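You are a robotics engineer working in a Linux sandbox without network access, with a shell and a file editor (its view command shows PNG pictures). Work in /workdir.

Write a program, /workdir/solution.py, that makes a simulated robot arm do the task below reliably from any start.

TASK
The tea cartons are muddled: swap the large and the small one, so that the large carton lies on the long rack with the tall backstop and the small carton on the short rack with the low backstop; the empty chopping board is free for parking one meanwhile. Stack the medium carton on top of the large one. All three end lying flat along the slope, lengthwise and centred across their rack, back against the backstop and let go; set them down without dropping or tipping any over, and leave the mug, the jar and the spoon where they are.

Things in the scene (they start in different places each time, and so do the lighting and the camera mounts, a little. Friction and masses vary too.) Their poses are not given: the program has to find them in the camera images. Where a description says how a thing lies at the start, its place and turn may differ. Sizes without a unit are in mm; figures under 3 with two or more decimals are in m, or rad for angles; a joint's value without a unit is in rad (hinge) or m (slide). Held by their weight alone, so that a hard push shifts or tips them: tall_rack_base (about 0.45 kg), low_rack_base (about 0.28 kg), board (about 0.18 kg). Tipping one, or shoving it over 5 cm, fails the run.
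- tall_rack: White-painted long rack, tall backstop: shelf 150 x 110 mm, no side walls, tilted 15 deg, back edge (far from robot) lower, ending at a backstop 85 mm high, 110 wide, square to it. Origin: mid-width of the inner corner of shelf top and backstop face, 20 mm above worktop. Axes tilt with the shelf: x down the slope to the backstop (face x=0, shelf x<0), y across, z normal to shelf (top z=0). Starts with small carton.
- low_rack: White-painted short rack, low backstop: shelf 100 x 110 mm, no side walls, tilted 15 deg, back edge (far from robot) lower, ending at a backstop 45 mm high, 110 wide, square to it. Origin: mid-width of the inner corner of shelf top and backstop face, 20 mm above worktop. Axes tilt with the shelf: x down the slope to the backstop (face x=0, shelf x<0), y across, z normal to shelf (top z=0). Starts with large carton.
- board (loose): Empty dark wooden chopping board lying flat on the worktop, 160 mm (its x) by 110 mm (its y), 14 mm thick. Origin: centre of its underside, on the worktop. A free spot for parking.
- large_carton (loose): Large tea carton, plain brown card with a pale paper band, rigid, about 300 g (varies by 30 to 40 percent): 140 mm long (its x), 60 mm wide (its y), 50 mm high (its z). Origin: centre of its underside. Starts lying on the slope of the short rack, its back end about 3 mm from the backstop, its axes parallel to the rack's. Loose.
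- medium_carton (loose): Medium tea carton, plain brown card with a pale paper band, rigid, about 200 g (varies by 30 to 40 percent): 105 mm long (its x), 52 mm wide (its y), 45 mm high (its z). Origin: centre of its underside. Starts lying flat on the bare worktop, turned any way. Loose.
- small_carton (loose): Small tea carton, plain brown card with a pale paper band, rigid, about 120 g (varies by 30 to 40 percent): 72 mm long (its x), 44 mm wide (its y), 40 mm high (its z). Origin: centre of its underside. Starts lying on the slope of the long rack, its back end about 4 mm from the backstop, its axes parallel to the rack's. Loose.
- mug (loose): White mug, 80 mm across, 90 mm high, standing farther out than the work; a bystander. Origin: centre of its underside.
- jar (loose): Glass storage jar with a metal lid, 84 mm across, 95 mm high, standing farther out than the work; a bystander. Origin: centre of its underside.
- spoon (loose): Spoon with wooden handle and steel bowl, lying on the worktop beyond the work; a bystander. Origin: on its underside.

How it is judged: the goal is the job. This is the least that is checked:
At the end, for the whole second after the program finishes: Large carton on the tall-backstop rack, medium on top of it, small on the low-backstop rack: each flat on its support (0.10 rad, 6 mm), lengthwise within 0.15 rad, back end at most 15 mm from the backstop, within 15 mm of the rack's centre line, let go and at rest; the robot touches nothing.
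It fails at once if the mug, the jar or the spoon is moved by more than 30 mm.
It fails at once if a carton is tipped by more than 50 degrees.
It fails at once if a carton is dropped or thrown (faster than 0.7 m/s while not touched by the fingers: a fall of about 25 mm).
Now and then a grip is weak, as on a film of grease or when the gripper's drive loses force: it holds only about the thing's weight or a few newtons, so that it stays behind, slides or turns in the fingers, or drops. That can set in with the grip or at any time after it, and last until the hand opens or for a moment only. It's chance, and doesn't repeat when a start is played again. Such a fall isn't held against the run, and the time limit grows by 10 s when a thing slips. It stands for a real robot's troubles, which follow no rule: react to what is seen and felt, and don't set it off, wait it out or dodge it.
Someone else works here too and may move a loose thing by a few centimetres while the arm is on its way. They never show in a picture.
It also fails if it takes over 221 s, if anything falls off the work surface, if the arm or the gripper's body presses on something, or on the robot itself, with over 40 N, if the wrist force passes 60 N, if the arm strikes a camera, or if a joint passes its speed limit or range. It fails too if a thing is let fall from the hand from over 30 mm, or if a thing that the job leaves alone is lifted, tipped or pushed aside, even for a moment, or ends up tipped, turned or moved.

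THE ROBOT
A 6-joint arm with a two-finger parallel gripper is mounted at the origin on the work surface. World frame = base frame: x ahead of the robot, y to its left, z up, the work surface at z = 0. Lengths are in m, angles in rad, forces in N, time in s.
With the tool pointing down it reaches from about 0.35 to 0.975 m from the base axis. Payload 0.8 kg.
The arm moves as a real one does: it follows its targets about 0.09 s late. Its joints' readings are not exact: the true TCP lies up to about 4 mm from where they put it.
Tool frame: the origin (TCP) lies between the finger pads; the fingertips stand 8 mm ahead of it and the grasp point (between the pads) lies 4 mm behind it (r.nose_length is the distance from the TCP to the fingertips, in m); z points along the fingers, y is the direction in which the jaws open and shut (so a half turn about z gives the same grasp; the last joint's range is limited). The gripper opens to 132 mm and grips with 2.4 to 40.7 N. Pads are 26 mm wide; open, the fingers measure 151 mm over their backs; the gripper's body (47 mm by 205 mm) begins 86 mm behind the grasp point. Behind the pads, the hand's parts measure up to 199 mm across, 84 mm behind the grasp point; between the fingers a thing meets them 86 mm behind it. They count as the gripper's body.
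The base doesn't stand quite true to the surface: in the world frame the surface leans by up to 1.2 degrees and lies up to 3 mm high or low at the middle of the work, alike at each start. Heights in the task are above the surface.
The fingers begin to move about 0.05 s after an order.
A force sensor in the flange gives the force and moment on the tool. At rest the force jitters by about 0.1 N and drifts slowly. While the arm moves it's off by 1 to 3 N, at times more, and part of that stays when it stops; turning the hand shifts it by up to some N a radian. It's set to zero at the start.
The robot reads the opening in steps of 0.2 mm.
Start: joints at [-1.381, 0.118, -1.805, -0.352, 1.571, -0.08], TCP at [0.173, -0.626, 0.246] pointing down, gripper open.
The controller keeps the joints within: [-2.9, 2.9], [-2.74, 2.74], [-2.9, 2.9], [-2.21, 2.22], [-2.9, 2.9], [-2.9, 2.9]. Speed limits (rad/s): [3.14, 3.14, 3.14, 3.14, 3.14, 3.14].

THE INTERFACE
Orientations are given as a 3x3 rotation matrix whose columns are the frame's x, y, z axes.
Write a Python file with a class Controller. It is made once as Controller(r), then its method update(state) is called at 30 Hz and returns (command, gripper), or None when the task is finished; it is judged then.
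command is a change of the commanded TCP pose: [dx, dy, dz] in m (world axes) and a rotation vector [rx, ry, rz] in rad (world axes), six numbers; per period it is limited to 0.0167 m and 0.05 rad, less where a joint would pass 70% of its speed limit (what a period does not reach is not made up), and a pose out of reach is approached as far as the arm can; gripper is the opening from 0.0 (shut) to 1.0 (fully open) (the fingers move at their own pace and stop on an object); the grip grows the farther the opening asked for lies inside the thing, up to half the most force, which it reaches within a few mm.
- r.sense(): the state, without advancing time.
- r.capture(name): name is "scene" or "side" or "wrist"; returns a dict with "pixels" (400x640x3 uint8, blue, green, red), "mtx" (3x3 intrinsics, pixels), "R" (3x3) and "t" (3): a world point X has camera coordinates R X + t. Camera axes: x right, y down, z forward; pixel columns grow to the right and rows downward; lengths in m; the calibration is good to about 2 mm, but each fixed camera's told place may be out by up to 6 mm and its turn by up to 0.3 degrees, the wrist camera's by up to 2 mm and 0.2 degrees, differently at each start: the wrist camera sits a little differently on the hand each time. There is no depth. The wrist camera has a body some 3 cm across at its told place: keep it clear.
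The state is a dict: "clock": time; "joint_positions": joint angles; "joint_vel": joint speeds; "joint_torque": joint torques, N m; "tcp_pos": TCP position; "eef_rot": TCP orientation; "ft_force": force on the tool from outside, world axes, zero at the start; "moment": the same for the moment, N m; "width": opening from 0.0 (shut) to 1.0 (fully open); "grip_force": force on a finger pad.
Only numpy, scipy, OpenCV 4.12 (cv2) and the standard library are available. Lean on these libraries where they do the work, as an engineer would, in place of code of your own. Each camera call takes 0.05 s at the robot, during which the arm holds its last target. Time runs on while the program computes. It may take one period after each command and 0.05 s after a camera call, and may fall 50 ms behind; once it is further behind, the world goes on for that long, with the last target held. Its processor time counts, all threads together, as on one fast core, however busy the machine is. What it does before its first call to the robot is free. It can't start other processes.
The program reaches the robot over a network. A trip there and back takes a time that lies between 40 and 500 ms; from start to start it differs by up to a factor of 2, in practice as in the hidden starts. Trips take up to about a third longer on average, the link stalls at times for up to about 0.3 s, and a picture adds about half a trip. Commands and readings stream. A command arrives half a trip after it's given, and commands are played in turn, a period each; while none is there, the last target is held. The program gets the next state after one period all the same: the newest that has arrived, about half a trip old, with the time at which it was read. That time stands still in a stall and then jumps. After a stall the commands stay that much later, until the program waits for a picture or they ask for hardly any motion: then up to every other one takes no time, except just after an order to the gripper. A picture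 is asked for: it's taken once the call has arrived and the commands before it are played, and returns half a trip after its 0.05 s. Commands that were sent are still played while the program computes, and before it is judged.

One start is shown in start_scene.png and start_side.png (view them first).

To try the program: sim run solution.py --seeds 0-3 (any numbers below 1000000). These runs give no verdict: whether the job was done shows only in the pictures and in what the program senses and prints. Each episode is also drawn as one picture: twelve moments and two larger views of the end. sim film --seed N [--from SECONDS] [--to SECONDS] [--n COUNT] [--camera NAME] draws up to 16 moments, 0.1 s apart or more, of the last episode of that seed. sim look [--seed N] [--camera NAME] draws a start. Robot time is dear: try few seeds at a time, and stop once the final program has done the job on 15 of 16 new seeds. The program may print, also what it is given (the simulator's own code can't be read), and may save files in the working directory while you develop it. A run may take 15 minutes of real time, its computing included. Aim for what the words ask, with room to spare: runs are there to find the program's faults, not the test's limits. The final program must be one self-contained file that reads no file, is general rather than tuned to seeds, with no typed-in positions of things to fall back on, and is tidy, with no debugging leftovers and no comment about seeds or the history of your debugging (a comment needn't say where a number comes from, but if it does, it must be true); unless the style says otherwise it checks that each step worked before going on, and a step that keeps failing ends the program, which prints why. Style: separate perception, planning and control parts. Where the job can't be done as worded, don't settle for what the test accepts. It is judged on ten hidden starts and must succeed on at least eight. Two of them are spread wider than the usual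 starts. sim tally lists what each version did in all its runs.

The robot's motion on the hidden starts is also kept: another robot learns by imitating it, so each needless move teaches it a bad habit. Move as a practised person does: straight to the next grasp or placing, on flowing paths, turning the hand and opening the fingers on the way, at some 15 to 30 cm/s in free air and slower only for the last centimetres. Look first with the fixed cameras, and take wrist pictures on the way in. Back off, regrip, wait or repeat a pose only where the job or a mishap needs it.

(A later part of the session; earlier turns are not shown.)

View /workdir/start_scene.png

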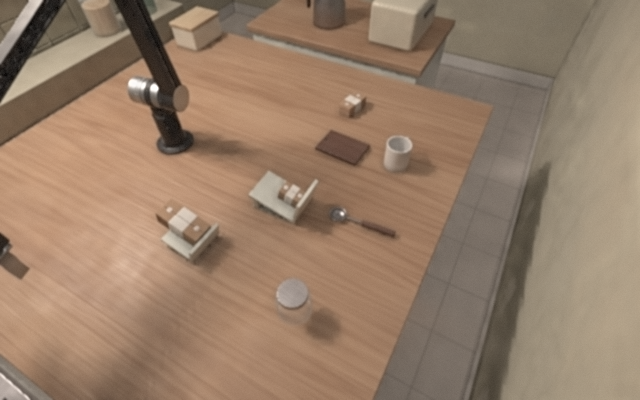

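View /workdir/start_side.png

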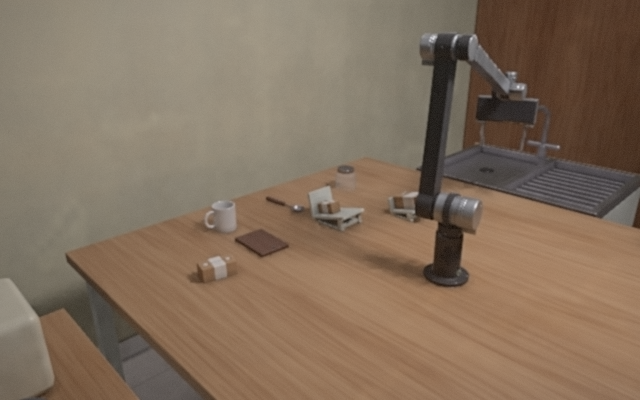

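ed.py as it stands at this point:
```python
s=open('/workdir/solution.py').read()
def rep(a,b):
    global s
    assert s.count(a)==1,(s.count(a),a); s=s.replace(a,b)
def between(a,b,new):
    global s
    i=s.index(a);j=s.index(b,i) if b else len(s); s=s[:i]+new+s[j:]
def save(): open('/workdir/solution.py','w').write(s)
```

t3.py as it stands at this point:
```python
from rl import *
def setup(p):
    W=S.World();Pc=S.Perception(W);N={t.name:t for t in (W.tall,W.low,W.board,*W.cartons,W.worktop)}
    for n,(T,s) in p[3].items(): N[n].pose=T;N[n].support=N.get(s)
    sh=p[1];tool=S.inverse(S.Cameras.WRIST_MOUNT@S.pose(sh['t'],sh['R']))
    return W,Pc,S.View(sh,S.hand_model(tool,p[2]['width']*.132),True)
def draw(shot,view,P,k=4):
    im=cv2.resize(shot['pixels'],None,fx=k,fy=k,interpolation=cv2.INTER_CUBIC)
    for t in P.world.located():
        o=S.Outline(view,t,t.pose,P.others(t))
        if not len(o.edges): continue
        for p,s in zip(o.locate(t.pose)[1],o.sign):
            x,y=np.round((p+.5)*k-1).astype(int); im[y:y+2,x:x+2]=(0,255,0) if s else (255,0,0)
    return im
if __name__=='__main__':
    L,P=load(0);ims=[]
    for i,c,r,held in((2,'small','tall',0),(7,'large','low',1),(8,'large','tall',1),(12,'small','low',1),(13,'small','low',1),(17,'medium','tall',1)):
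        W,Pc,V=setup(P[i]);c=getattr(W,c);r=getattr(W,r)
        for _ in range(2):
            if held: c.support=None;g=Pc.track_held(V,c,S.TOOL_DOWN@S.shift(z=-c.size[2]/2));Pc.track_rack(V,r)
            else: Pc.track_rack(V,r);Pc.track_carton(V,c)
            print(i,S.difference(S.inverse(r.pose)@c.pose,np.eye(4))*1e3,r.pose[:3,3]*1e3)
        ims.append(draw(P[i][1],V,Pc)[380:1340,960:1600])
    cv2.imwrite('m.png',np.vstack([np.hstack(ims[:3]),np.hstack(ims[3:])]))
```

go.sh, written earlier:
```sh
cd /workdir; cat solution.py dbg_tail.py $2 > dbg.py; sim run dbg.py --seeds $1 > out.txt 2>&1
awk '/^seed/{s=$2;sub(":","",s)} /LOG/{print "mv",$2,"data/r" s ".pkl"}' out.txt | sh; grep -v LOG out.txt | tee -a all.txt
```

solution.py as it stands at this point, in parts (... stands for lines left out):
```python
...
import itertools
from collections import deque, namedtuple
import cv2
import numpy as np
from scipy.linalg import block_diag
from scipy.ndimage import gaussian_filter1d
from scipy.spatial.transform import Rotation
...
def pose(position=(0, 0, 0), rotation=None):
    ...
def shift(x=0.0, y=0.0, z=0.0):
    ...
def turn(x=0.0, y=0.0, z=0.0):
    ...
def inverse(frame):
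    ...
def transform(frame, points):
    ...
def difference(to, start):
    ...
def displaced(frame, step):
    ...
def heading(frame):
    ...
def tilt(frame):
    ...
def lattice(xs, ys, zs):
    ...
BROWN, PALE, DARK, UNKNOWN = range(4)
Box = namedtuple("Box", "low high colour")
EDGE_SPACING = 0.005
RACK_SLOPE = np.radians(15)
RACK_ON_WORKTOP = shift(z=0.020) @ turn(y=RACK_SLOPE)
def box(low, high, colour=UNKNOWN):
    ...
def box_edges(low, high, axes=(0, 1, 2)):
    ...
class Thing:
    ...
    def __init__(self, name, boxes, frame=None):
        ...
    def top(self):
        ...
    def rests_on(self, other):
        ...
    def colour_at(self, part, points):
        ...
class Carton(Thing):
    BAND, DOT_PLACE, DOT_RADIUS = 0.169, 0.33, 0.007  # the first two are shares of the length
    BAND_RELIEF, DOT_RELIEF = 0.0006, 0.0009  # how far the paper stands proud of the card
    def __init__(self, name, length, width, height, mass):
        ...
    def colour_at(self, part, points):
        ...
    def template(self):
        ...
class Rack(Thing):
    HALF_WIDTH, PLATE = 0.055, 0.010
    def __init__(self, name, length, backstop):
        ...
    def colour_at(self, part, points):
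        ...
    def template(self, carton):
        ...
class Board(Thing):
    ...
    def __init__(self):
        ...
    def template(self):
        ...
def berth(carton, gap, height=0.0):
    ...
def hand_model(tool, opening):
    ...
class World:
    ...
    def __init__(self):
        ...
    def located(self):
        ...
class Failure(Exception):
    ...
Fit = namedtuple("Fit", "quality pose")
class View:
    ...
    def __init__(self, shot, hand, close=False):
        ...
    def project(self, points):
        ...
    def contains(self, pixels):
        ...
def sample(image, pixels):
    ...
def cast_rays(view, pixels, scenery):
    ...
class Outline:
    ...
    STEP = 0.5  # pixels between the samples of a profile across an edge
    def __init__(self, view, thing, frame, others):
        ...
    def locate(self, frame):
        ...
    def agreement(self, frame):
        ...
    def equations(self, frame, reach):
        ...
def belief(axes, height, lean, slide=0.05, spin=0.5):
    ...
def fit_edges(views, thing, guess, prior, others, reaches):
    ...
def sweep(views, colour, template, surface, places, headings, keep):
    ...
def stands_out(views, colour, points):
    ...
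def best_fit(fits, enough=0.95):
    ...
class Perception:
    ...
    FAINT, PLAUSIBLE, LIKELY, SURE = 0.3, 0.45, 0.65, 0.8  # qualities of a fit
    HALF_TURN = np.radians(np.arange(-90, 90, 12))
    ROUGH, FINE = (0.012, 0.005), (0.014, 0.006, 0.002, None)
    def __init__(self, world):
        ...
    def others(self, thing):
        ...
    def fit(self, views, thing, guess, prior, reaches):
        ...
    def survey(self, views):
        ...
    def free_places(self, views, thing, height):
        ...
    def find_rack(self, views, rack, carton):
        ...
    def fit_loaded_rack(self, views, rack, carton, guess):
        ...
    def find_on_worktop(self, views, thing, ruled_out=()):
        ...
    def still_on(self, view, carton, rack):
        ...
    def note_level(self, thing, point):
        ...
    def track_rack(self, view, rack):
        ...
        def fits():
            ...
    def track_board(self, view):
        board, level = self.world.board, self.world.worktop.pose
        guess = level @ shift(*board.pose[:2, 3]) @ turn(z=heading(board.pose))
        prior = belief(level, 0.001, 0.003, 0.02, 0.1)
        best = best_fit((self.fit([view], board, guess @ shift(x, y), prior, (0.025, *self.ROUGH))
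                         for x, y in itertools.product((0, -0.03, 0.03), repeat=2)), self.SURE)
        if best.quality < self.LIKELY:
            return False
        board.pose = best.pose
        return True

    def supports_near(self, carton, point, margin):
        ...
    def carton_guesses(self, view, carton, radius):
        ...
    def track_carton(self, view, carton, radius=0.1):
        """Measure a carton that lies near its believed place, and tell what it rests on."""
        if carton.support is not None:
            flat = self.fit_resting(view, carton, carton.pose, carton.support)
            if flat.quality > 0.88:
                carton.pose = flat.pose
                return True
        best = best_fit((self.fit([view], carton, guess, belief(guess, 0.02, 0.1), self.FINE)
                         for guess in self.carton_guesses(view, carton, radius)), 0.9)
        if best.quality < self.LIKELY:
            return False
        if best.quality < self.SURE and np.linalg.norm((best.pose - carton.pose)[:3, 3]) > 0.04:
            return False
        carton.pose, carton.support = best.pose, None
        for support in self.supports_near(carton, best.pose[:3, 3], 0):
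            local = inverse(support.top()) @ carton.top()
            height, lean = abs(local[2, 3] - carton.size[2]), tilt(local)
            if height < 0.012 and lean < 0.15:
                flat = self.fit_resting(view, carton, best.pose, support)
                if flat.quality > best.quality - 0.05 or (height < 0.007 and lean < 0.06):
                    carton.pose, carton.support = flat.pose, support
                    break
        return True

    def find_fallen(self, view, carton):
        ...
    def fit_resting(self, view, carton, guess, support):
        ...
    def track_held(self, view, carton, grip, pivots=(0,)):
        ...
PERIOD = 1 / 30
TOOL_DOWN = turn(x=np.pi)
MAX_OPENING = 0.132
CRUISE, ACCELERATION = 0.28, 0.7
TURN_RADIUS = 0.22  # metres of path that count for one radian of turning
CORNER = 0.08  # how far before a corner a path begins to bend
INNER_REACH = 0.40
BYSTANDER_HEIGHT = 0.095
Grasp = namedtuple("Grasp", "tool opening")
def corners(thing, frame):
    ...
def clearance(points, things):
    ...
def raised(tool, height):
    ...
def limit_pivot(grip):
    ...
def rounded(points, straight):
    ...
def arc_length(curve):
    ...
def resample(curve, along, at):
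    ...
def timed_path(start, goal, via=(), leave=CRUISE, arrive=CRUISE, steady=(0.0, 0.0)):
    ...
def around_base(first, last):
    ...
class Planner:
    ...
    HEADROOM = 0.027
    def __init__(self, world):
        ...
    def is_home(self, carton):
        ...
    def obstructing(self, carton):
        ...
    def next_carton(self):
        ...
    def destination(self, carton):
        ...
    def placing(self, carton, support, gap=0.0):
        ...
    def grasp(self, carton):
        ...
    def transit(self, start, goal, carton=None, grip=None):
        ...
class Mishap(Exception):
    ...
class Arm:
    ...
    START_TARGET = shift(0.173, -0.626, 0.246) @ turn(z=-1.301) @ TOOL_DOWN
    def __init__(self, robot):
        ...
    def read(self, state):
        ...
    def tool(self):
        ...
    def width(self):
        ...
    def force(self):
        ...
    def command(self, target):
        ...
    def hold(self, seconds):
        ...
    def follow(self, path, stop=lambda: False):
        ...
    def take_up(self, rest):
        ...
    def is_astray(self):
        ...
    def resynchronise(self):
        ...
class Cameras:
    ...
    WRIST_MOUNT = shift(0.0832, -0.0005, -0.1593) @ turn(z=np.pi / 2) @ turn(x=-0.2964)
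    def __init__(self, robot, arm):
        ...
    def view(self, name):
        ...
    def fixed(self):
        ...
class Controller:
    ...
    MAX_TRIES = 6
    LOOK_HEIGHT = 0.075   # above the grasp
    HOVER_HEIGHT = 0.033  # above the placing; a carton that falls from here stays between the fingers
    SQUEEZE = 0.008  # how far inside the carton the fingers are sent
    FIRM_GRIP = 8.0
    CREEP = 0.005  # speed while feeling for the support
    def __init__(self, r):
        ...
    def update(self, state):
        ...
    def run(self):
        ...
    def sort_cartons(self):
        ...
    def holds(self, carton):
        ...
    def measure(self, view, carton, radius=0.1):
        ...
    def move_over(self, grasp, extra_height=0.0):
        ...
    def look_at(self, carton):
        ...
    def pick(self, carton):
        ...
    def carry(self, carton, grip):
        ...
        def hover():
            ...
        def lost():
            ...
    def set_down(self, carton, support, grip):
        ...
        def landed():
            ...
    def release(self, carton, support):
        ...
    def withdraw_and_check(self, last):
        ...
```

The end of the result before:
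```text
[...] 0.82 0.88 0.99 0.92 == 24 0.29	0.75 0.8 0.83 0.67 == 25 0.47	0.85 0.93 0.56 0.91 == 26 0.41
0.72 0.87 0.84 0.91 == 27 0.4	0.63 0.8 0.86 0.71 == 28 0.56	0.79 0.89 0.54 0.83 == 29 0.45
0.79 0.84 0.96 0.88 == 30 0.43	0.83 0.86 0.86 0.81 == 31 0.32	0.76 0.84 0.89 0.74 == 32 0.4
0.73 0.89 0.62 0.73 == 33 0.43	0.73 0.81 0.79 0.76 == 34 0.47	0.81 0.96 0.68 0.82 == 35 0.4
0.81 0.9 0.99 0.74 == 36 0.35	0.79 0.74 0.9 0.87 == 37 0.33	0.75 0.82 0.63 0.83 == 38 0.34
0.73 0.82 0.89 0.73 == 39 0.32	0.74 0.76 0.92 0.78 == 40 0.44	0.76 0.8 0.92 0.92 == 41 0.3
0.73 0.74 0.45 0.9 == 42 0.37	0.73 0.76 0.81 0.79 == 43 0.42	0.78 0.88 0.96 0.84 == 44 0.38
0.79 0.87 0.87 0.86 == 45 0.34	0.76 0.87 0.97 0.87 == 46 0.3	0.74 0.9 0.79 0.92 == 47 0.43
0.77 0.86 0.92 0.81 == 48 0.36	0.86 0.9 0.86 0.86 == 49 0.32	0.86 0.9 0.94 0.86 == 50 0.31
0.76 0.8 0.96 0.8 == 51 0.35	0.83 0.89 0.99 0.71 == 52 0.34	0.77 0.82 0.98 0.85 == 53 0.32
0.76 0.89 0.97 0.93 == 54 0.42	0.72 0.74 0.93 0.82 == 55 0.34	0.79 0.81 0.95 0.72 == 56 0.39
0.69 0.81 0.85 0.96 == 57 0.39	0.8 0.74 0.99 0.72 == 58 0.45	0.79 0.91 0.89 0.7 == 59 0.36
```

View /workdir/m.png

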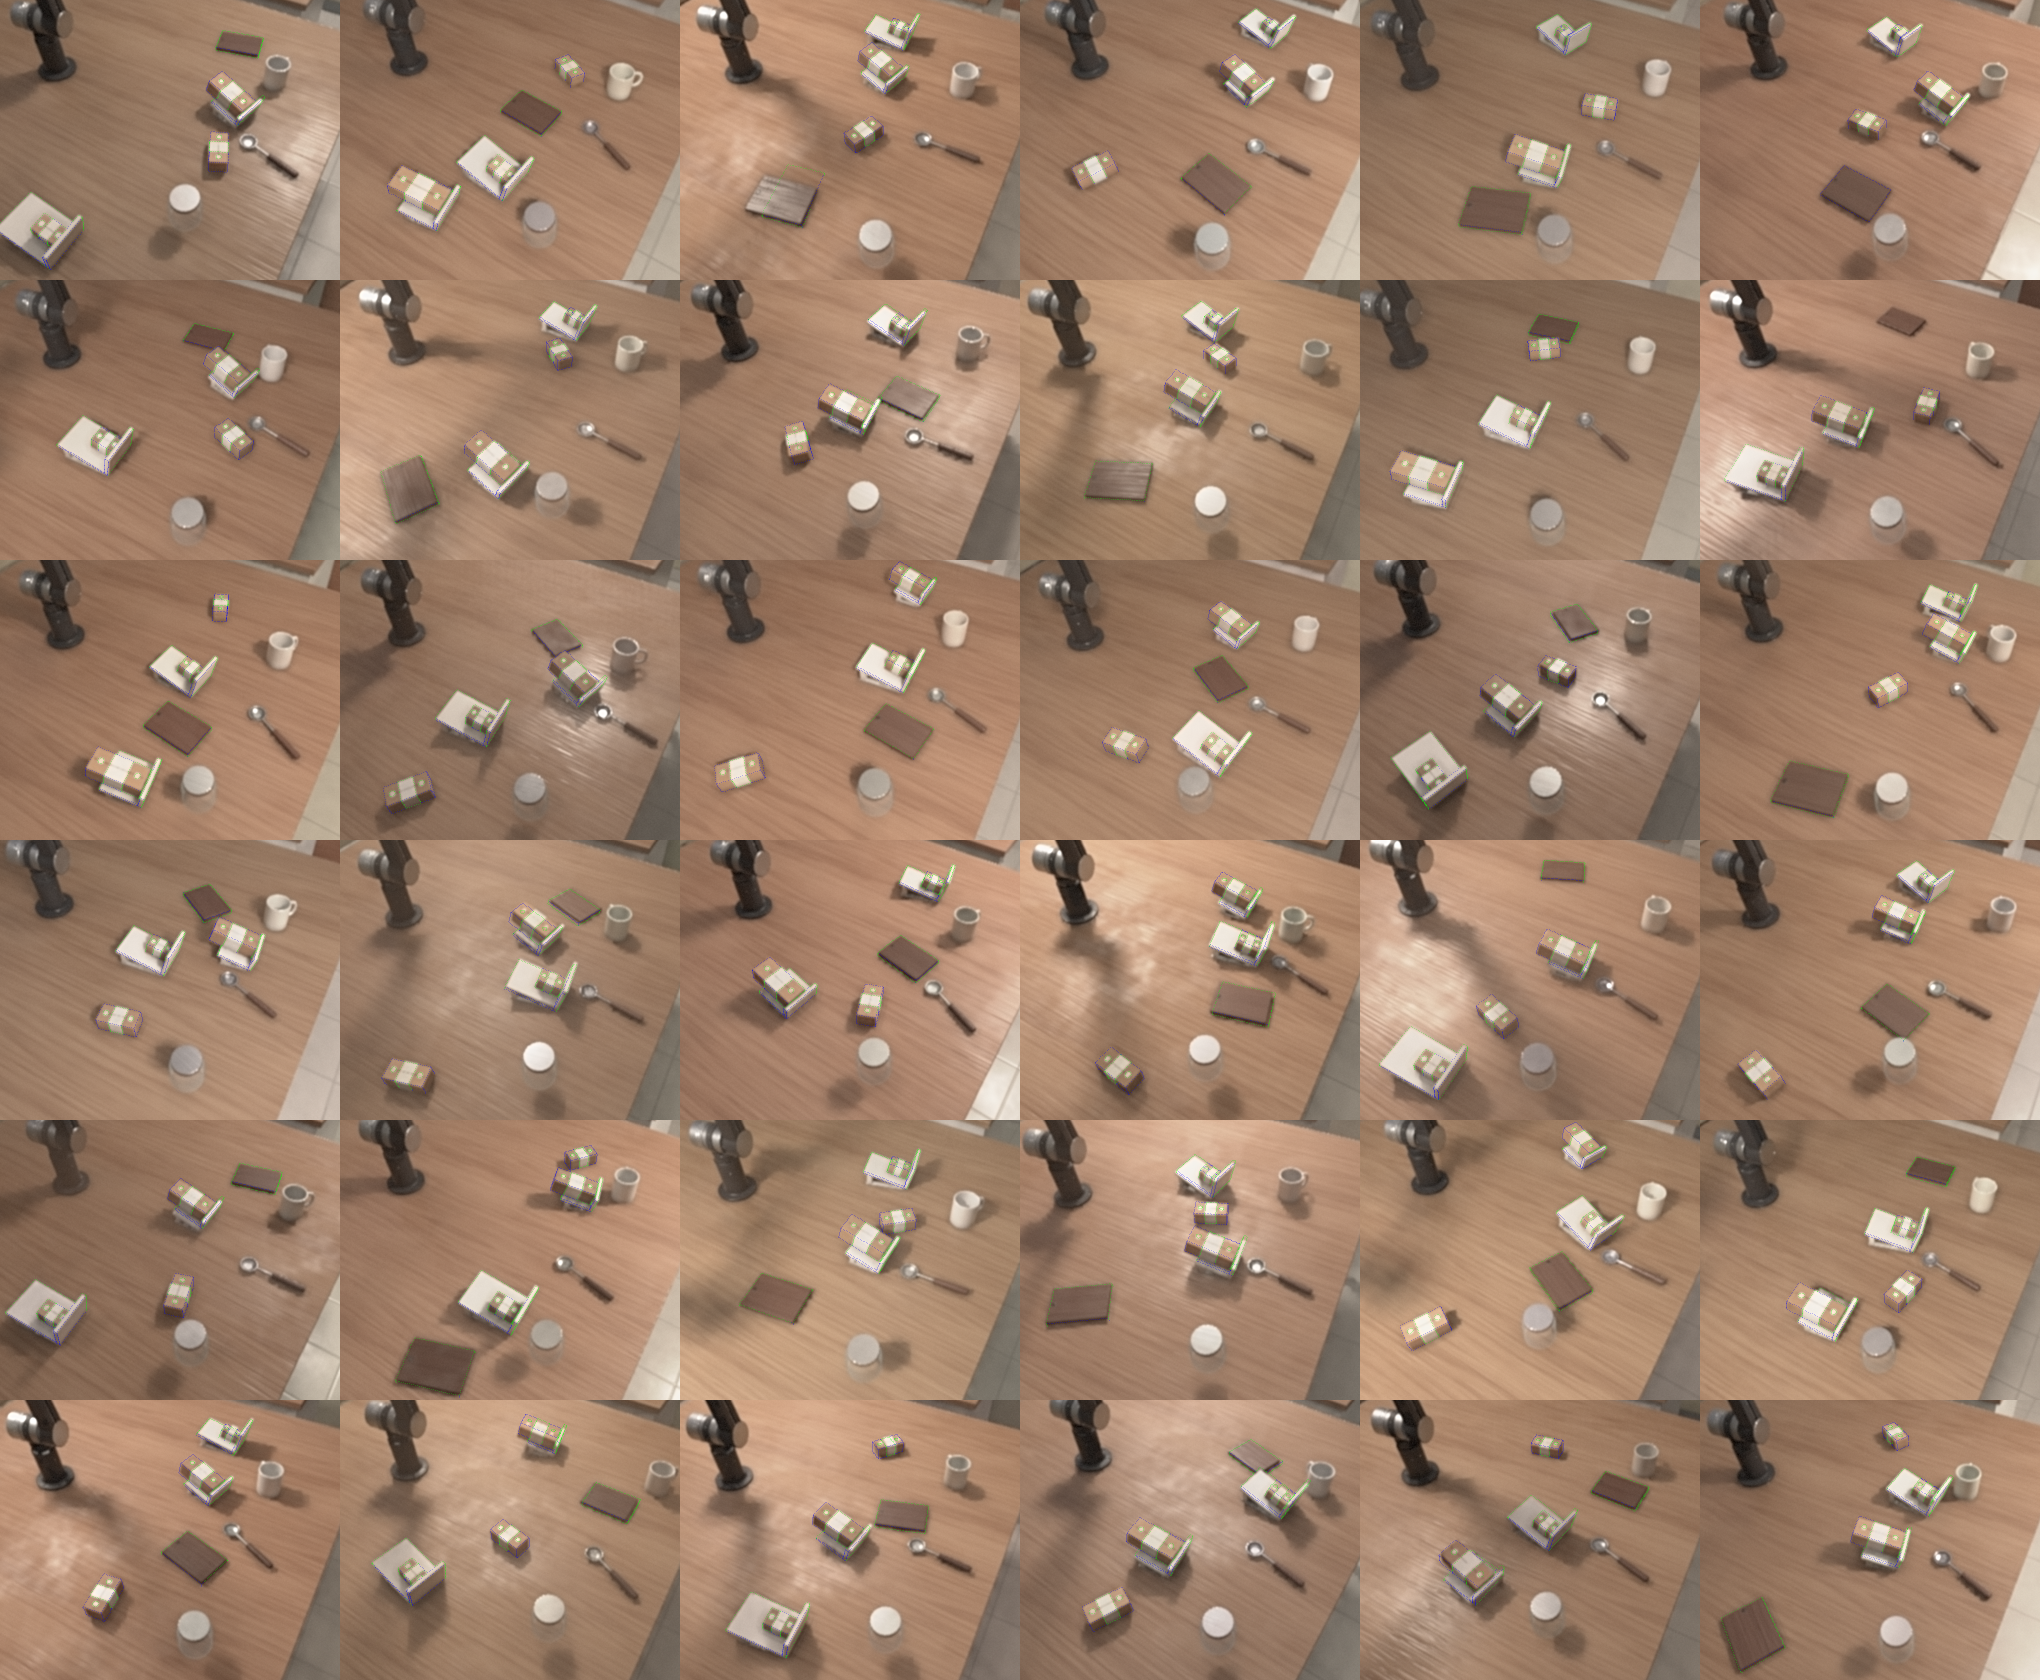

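```bash
cd /workdir; python3 - <<'E'
from ed import *
between("        best = best_fit((self.fit([view], board,","        if best.quality < self.LIKELY:",'''        offsets = (0, -0.03, 0.03)
        starts = itertools.product((0, -0.5, 0.5), offsets, offsets, (0.01, 0.025))
        best = best_fit((self.fit([view], board, guess @ shift(x, y) @ turn(z=angle), prior,
                                  (reach, 0.005)) for angle, x, y, reach in starts), 0.88)
''')
save()
E
OMP_NUM_THREADS=1 python3 - <<'E'
from t3 import *
for s in (1,5,6,9):
    L,P=load(s);out=[]
    for dx,dy,a in((0,0,0),(.03,0,.1),(-.025,.02,-.1),(0,-.03,.7)):
        W,Pc,V=setup(P[6 if s==10 else 4]);Pc.track_held(V,W.small,S.TOOL_DOWN@S.shift(z=-.02));W.worktop.pose=S.shift(z=.001)
        b=W.board.pose.copy();W.board.pose=S.shift(dx,dy)@b@S.turn(z=a);ok=Pc.track_board(V)
        o=S.Outline(V,W.board,W.board.pose,Pc.others(W.board))
        out.append((int(ok),round(o.agreement(W.board.pose)/o.count,2),S.difference(W.board.pose,b)[[0,1,2,5]]*1e3))
    print(s,*[f'{a} {b} {c}' for a,b,c in out])
E
cat > sum.sh <<'E'
grep -E '^seed.*(ran|fail|error)|peaks|again|Giving|Done|None|release  (large|medium)|small  on low|Error|Trace|line' $1 | cut -c1-200
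E
sh go.sh 16,26,50,51 > o.txt; sh sum.sh o.txt; grep 'carry    small' o.txt
```

```text
1 1 0.99 [-1.6  3.8  2.4 10.5] 1 0.96 [-1.6  3.6  1.8 13.3] 1 0.98 [-1.7  3.8  2.3 10.8] 1 0.98 [-1.6  3.9  2.3 10.4]
5 1 0.96 [ -2.3   2.7   1.7 -14.8] 1 0.96 [ -2.3   2.6   1.9 -13.7] 1 0.47 [-71.9  -0.4   4.4  25.6] 0 0.06 [  0. -30.   0. 700.]
6 1 0.97 [-6.1  2.9 -4.   0.1] 1 0.97 [-6.1  2.9 -4.   0.3] 1 0.97 [-6.1  2.9 -4.   0.2] 1 0.97 [-6.1  2.9 -3.9  0.4]
9 1 1.0 [  4.3 -14.8   7.2   5.7] 1 1.0 [  4.3 -14.8   7.3   5.4] 1 1.0 [  4.2 -14.8   7.2   7.4] 1 1.0 [  4.3 -14.8   7.2   6.6]
seed 16: ran (47.23 s, 0.5 s of it while the program computed)
  peaks (forces smoothed over 0.04 s; joint_speed as a share of its limit): {'wrist_N': 6.85, 'joint_speed': 0.29}; upsets: ['medium_carton was moved 20 mm at 4.9 s']
     23.9 release  large  on tall rack [-71.   -0.1   0.   -0.1   3.9   1.7] sup [587.8 341.8  22.5] -0.090 1.00/1
     33.9 release  small  on low rack [-36.3  -0.7   0.5   0.    0.5  -0.5] sup [ 493.2 -304.6   22.5] 0.210 1.00/1
     44.2 release  medium on large carton [-53.4  -0.8  49.7  -0.5   7.1  -1.1] sup [587.5 341.8  22.2] -0.088 0.99/1
    Done: all three cartons lie in their places.
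seed 26: ran (57.95 s, 0.97 s of it while the program computed)
  peaks (forces smoothed over 0.04 s; joint_speed as a share of its limit): {'wrist_N': 9.05, 'joint_speed': 0.48}
     29.5 release  large  on tall rack [-70.7   0.9   0.4   0.2   1.3   1.9] sup [435.6 416.2  20.5] 0.126 1.00/1
     42.7 release  small  on low rack [-36.2  -0.3   0.2   0.3  -0.8  -1.5] sup [502.6 183.8  21.8] -0.194 0.99/1
     54.6 release  medium on large carton [-53.6   0.5  49.9   0.2   1.8  -3.2] sup [435.  416.5  20.3] 0.129 0.99/1
    Done: all three cartons lie in their places.
seed 50: ran (46.25 s, 0.44 s of it while the program computed)
  peaks (forces smoothed over 0.04 s; joint_speed as a share of its limit): {'wrist_N': 9.37, 'joint_speed': 0.32}
     22.9 release  large  on tall rack [-70.7   0.    0.    0.8   4.5   2.9] sup [490.  342.4  20.6] 0.269 1.00/1
     33.8 release  small  on low rack [-36.1  -0.6   0.5   0.9   0.2  -0.1] sup [595.9 -17.4  22. ] 0.041 1.00/1
     43.3 release  medium on large carton [-53.5  -1.2  49.6   1.4   7.1   0.4] sup [489.8 342.6  20.5] 0.272 0.99/1
    Done: all three cartons lie in their places.
seed 51: ran (49.59 s, 0.69 s of it while the program computed)
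  peaks (forces smoothed over 0.04 s; joint_speed as a share of its limit): {'wrist_N': 9.04, 'joint_speed': 0.35}
     24.9 release  large  on tall rack [-70.9   0.3  -0.1  -1.1   3.1   0.2] sup [451.2 238.9  18.7] -0.167 0.97/1
     36.9 release  small  on low rack [-36.3  -0.8   0.3  -0.4  -0.2  -3.6] sup [637.  -36.2  20.5] 0.137 0.94/1
     46.5 release  medium on large carton [-53.6  -0.3  49.6  -1.8   2.6  -1. ] sup [451.9 239.6  18.5] -0.164 0.99/1
    Done: all three cartons lie in their places.
     11.4 carry    small  grip [  0.3   0.6 -17.9  -0.9   0.5  -1.2] w 43.8 F 20.3 sup [636.2 -73.6   1.8] 0.566 1.00/1 1.00/1
     31.5 carry    small  grip [ -1.3   0.8 -20.7  -0.3   2.8   0.6] w 43.8 F 20.3 sup [ 493.  -304.3   23.2] 0.210 1.00/1 1.00/1
     15.7 carry    small  grip [ -0.2   0.9 -19.1  -0.1  -1.1  -0.9] w 43.8 F 20.3 sup [ 450.9 -340.5    0.5] 0.229 1.00/1 0.62/54 0.76/10
     39.9 carry    small  grip [ -1.6   0.9 -21.8  -1.3  -2.5  -1.3] w 43.8 F 20.3 sup [500.6 182.8  20.8] -0.194 1.00/1 1.00/1
     12.0 carry    small  grip [  0.3  -0.3 -17.6   0.1   1.1   0.4] w 43.8 F 20.3 sup [ 408.9 -277.1   -0.9] 0.175 1.00/1 1.00/1
     31.4 carry    small  grip [ -1.1  -0.5 -20.1  -0.7   1.3  -2.6] w 43.8 F 20.3 sup [595.4 -17.9  22.6] 0.036 1.00/1 1.00/1
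     12.3 carry    small  grip [ -0.5   1.3 -18.   -0.7   0.6  -1. ] w 43.8 F 20.3 sup [ 316.7 -335.3   -3.3] 0.551 1.00/1 0.95/1
     34.1 carry    small  grip [ -1.3   1.2 -20.6  -0.8   1.6  -2.3] w 43.8 F 20.3 sup [636.4 -36.1  20.9] 0.136 1.00/1 0.98/11
```

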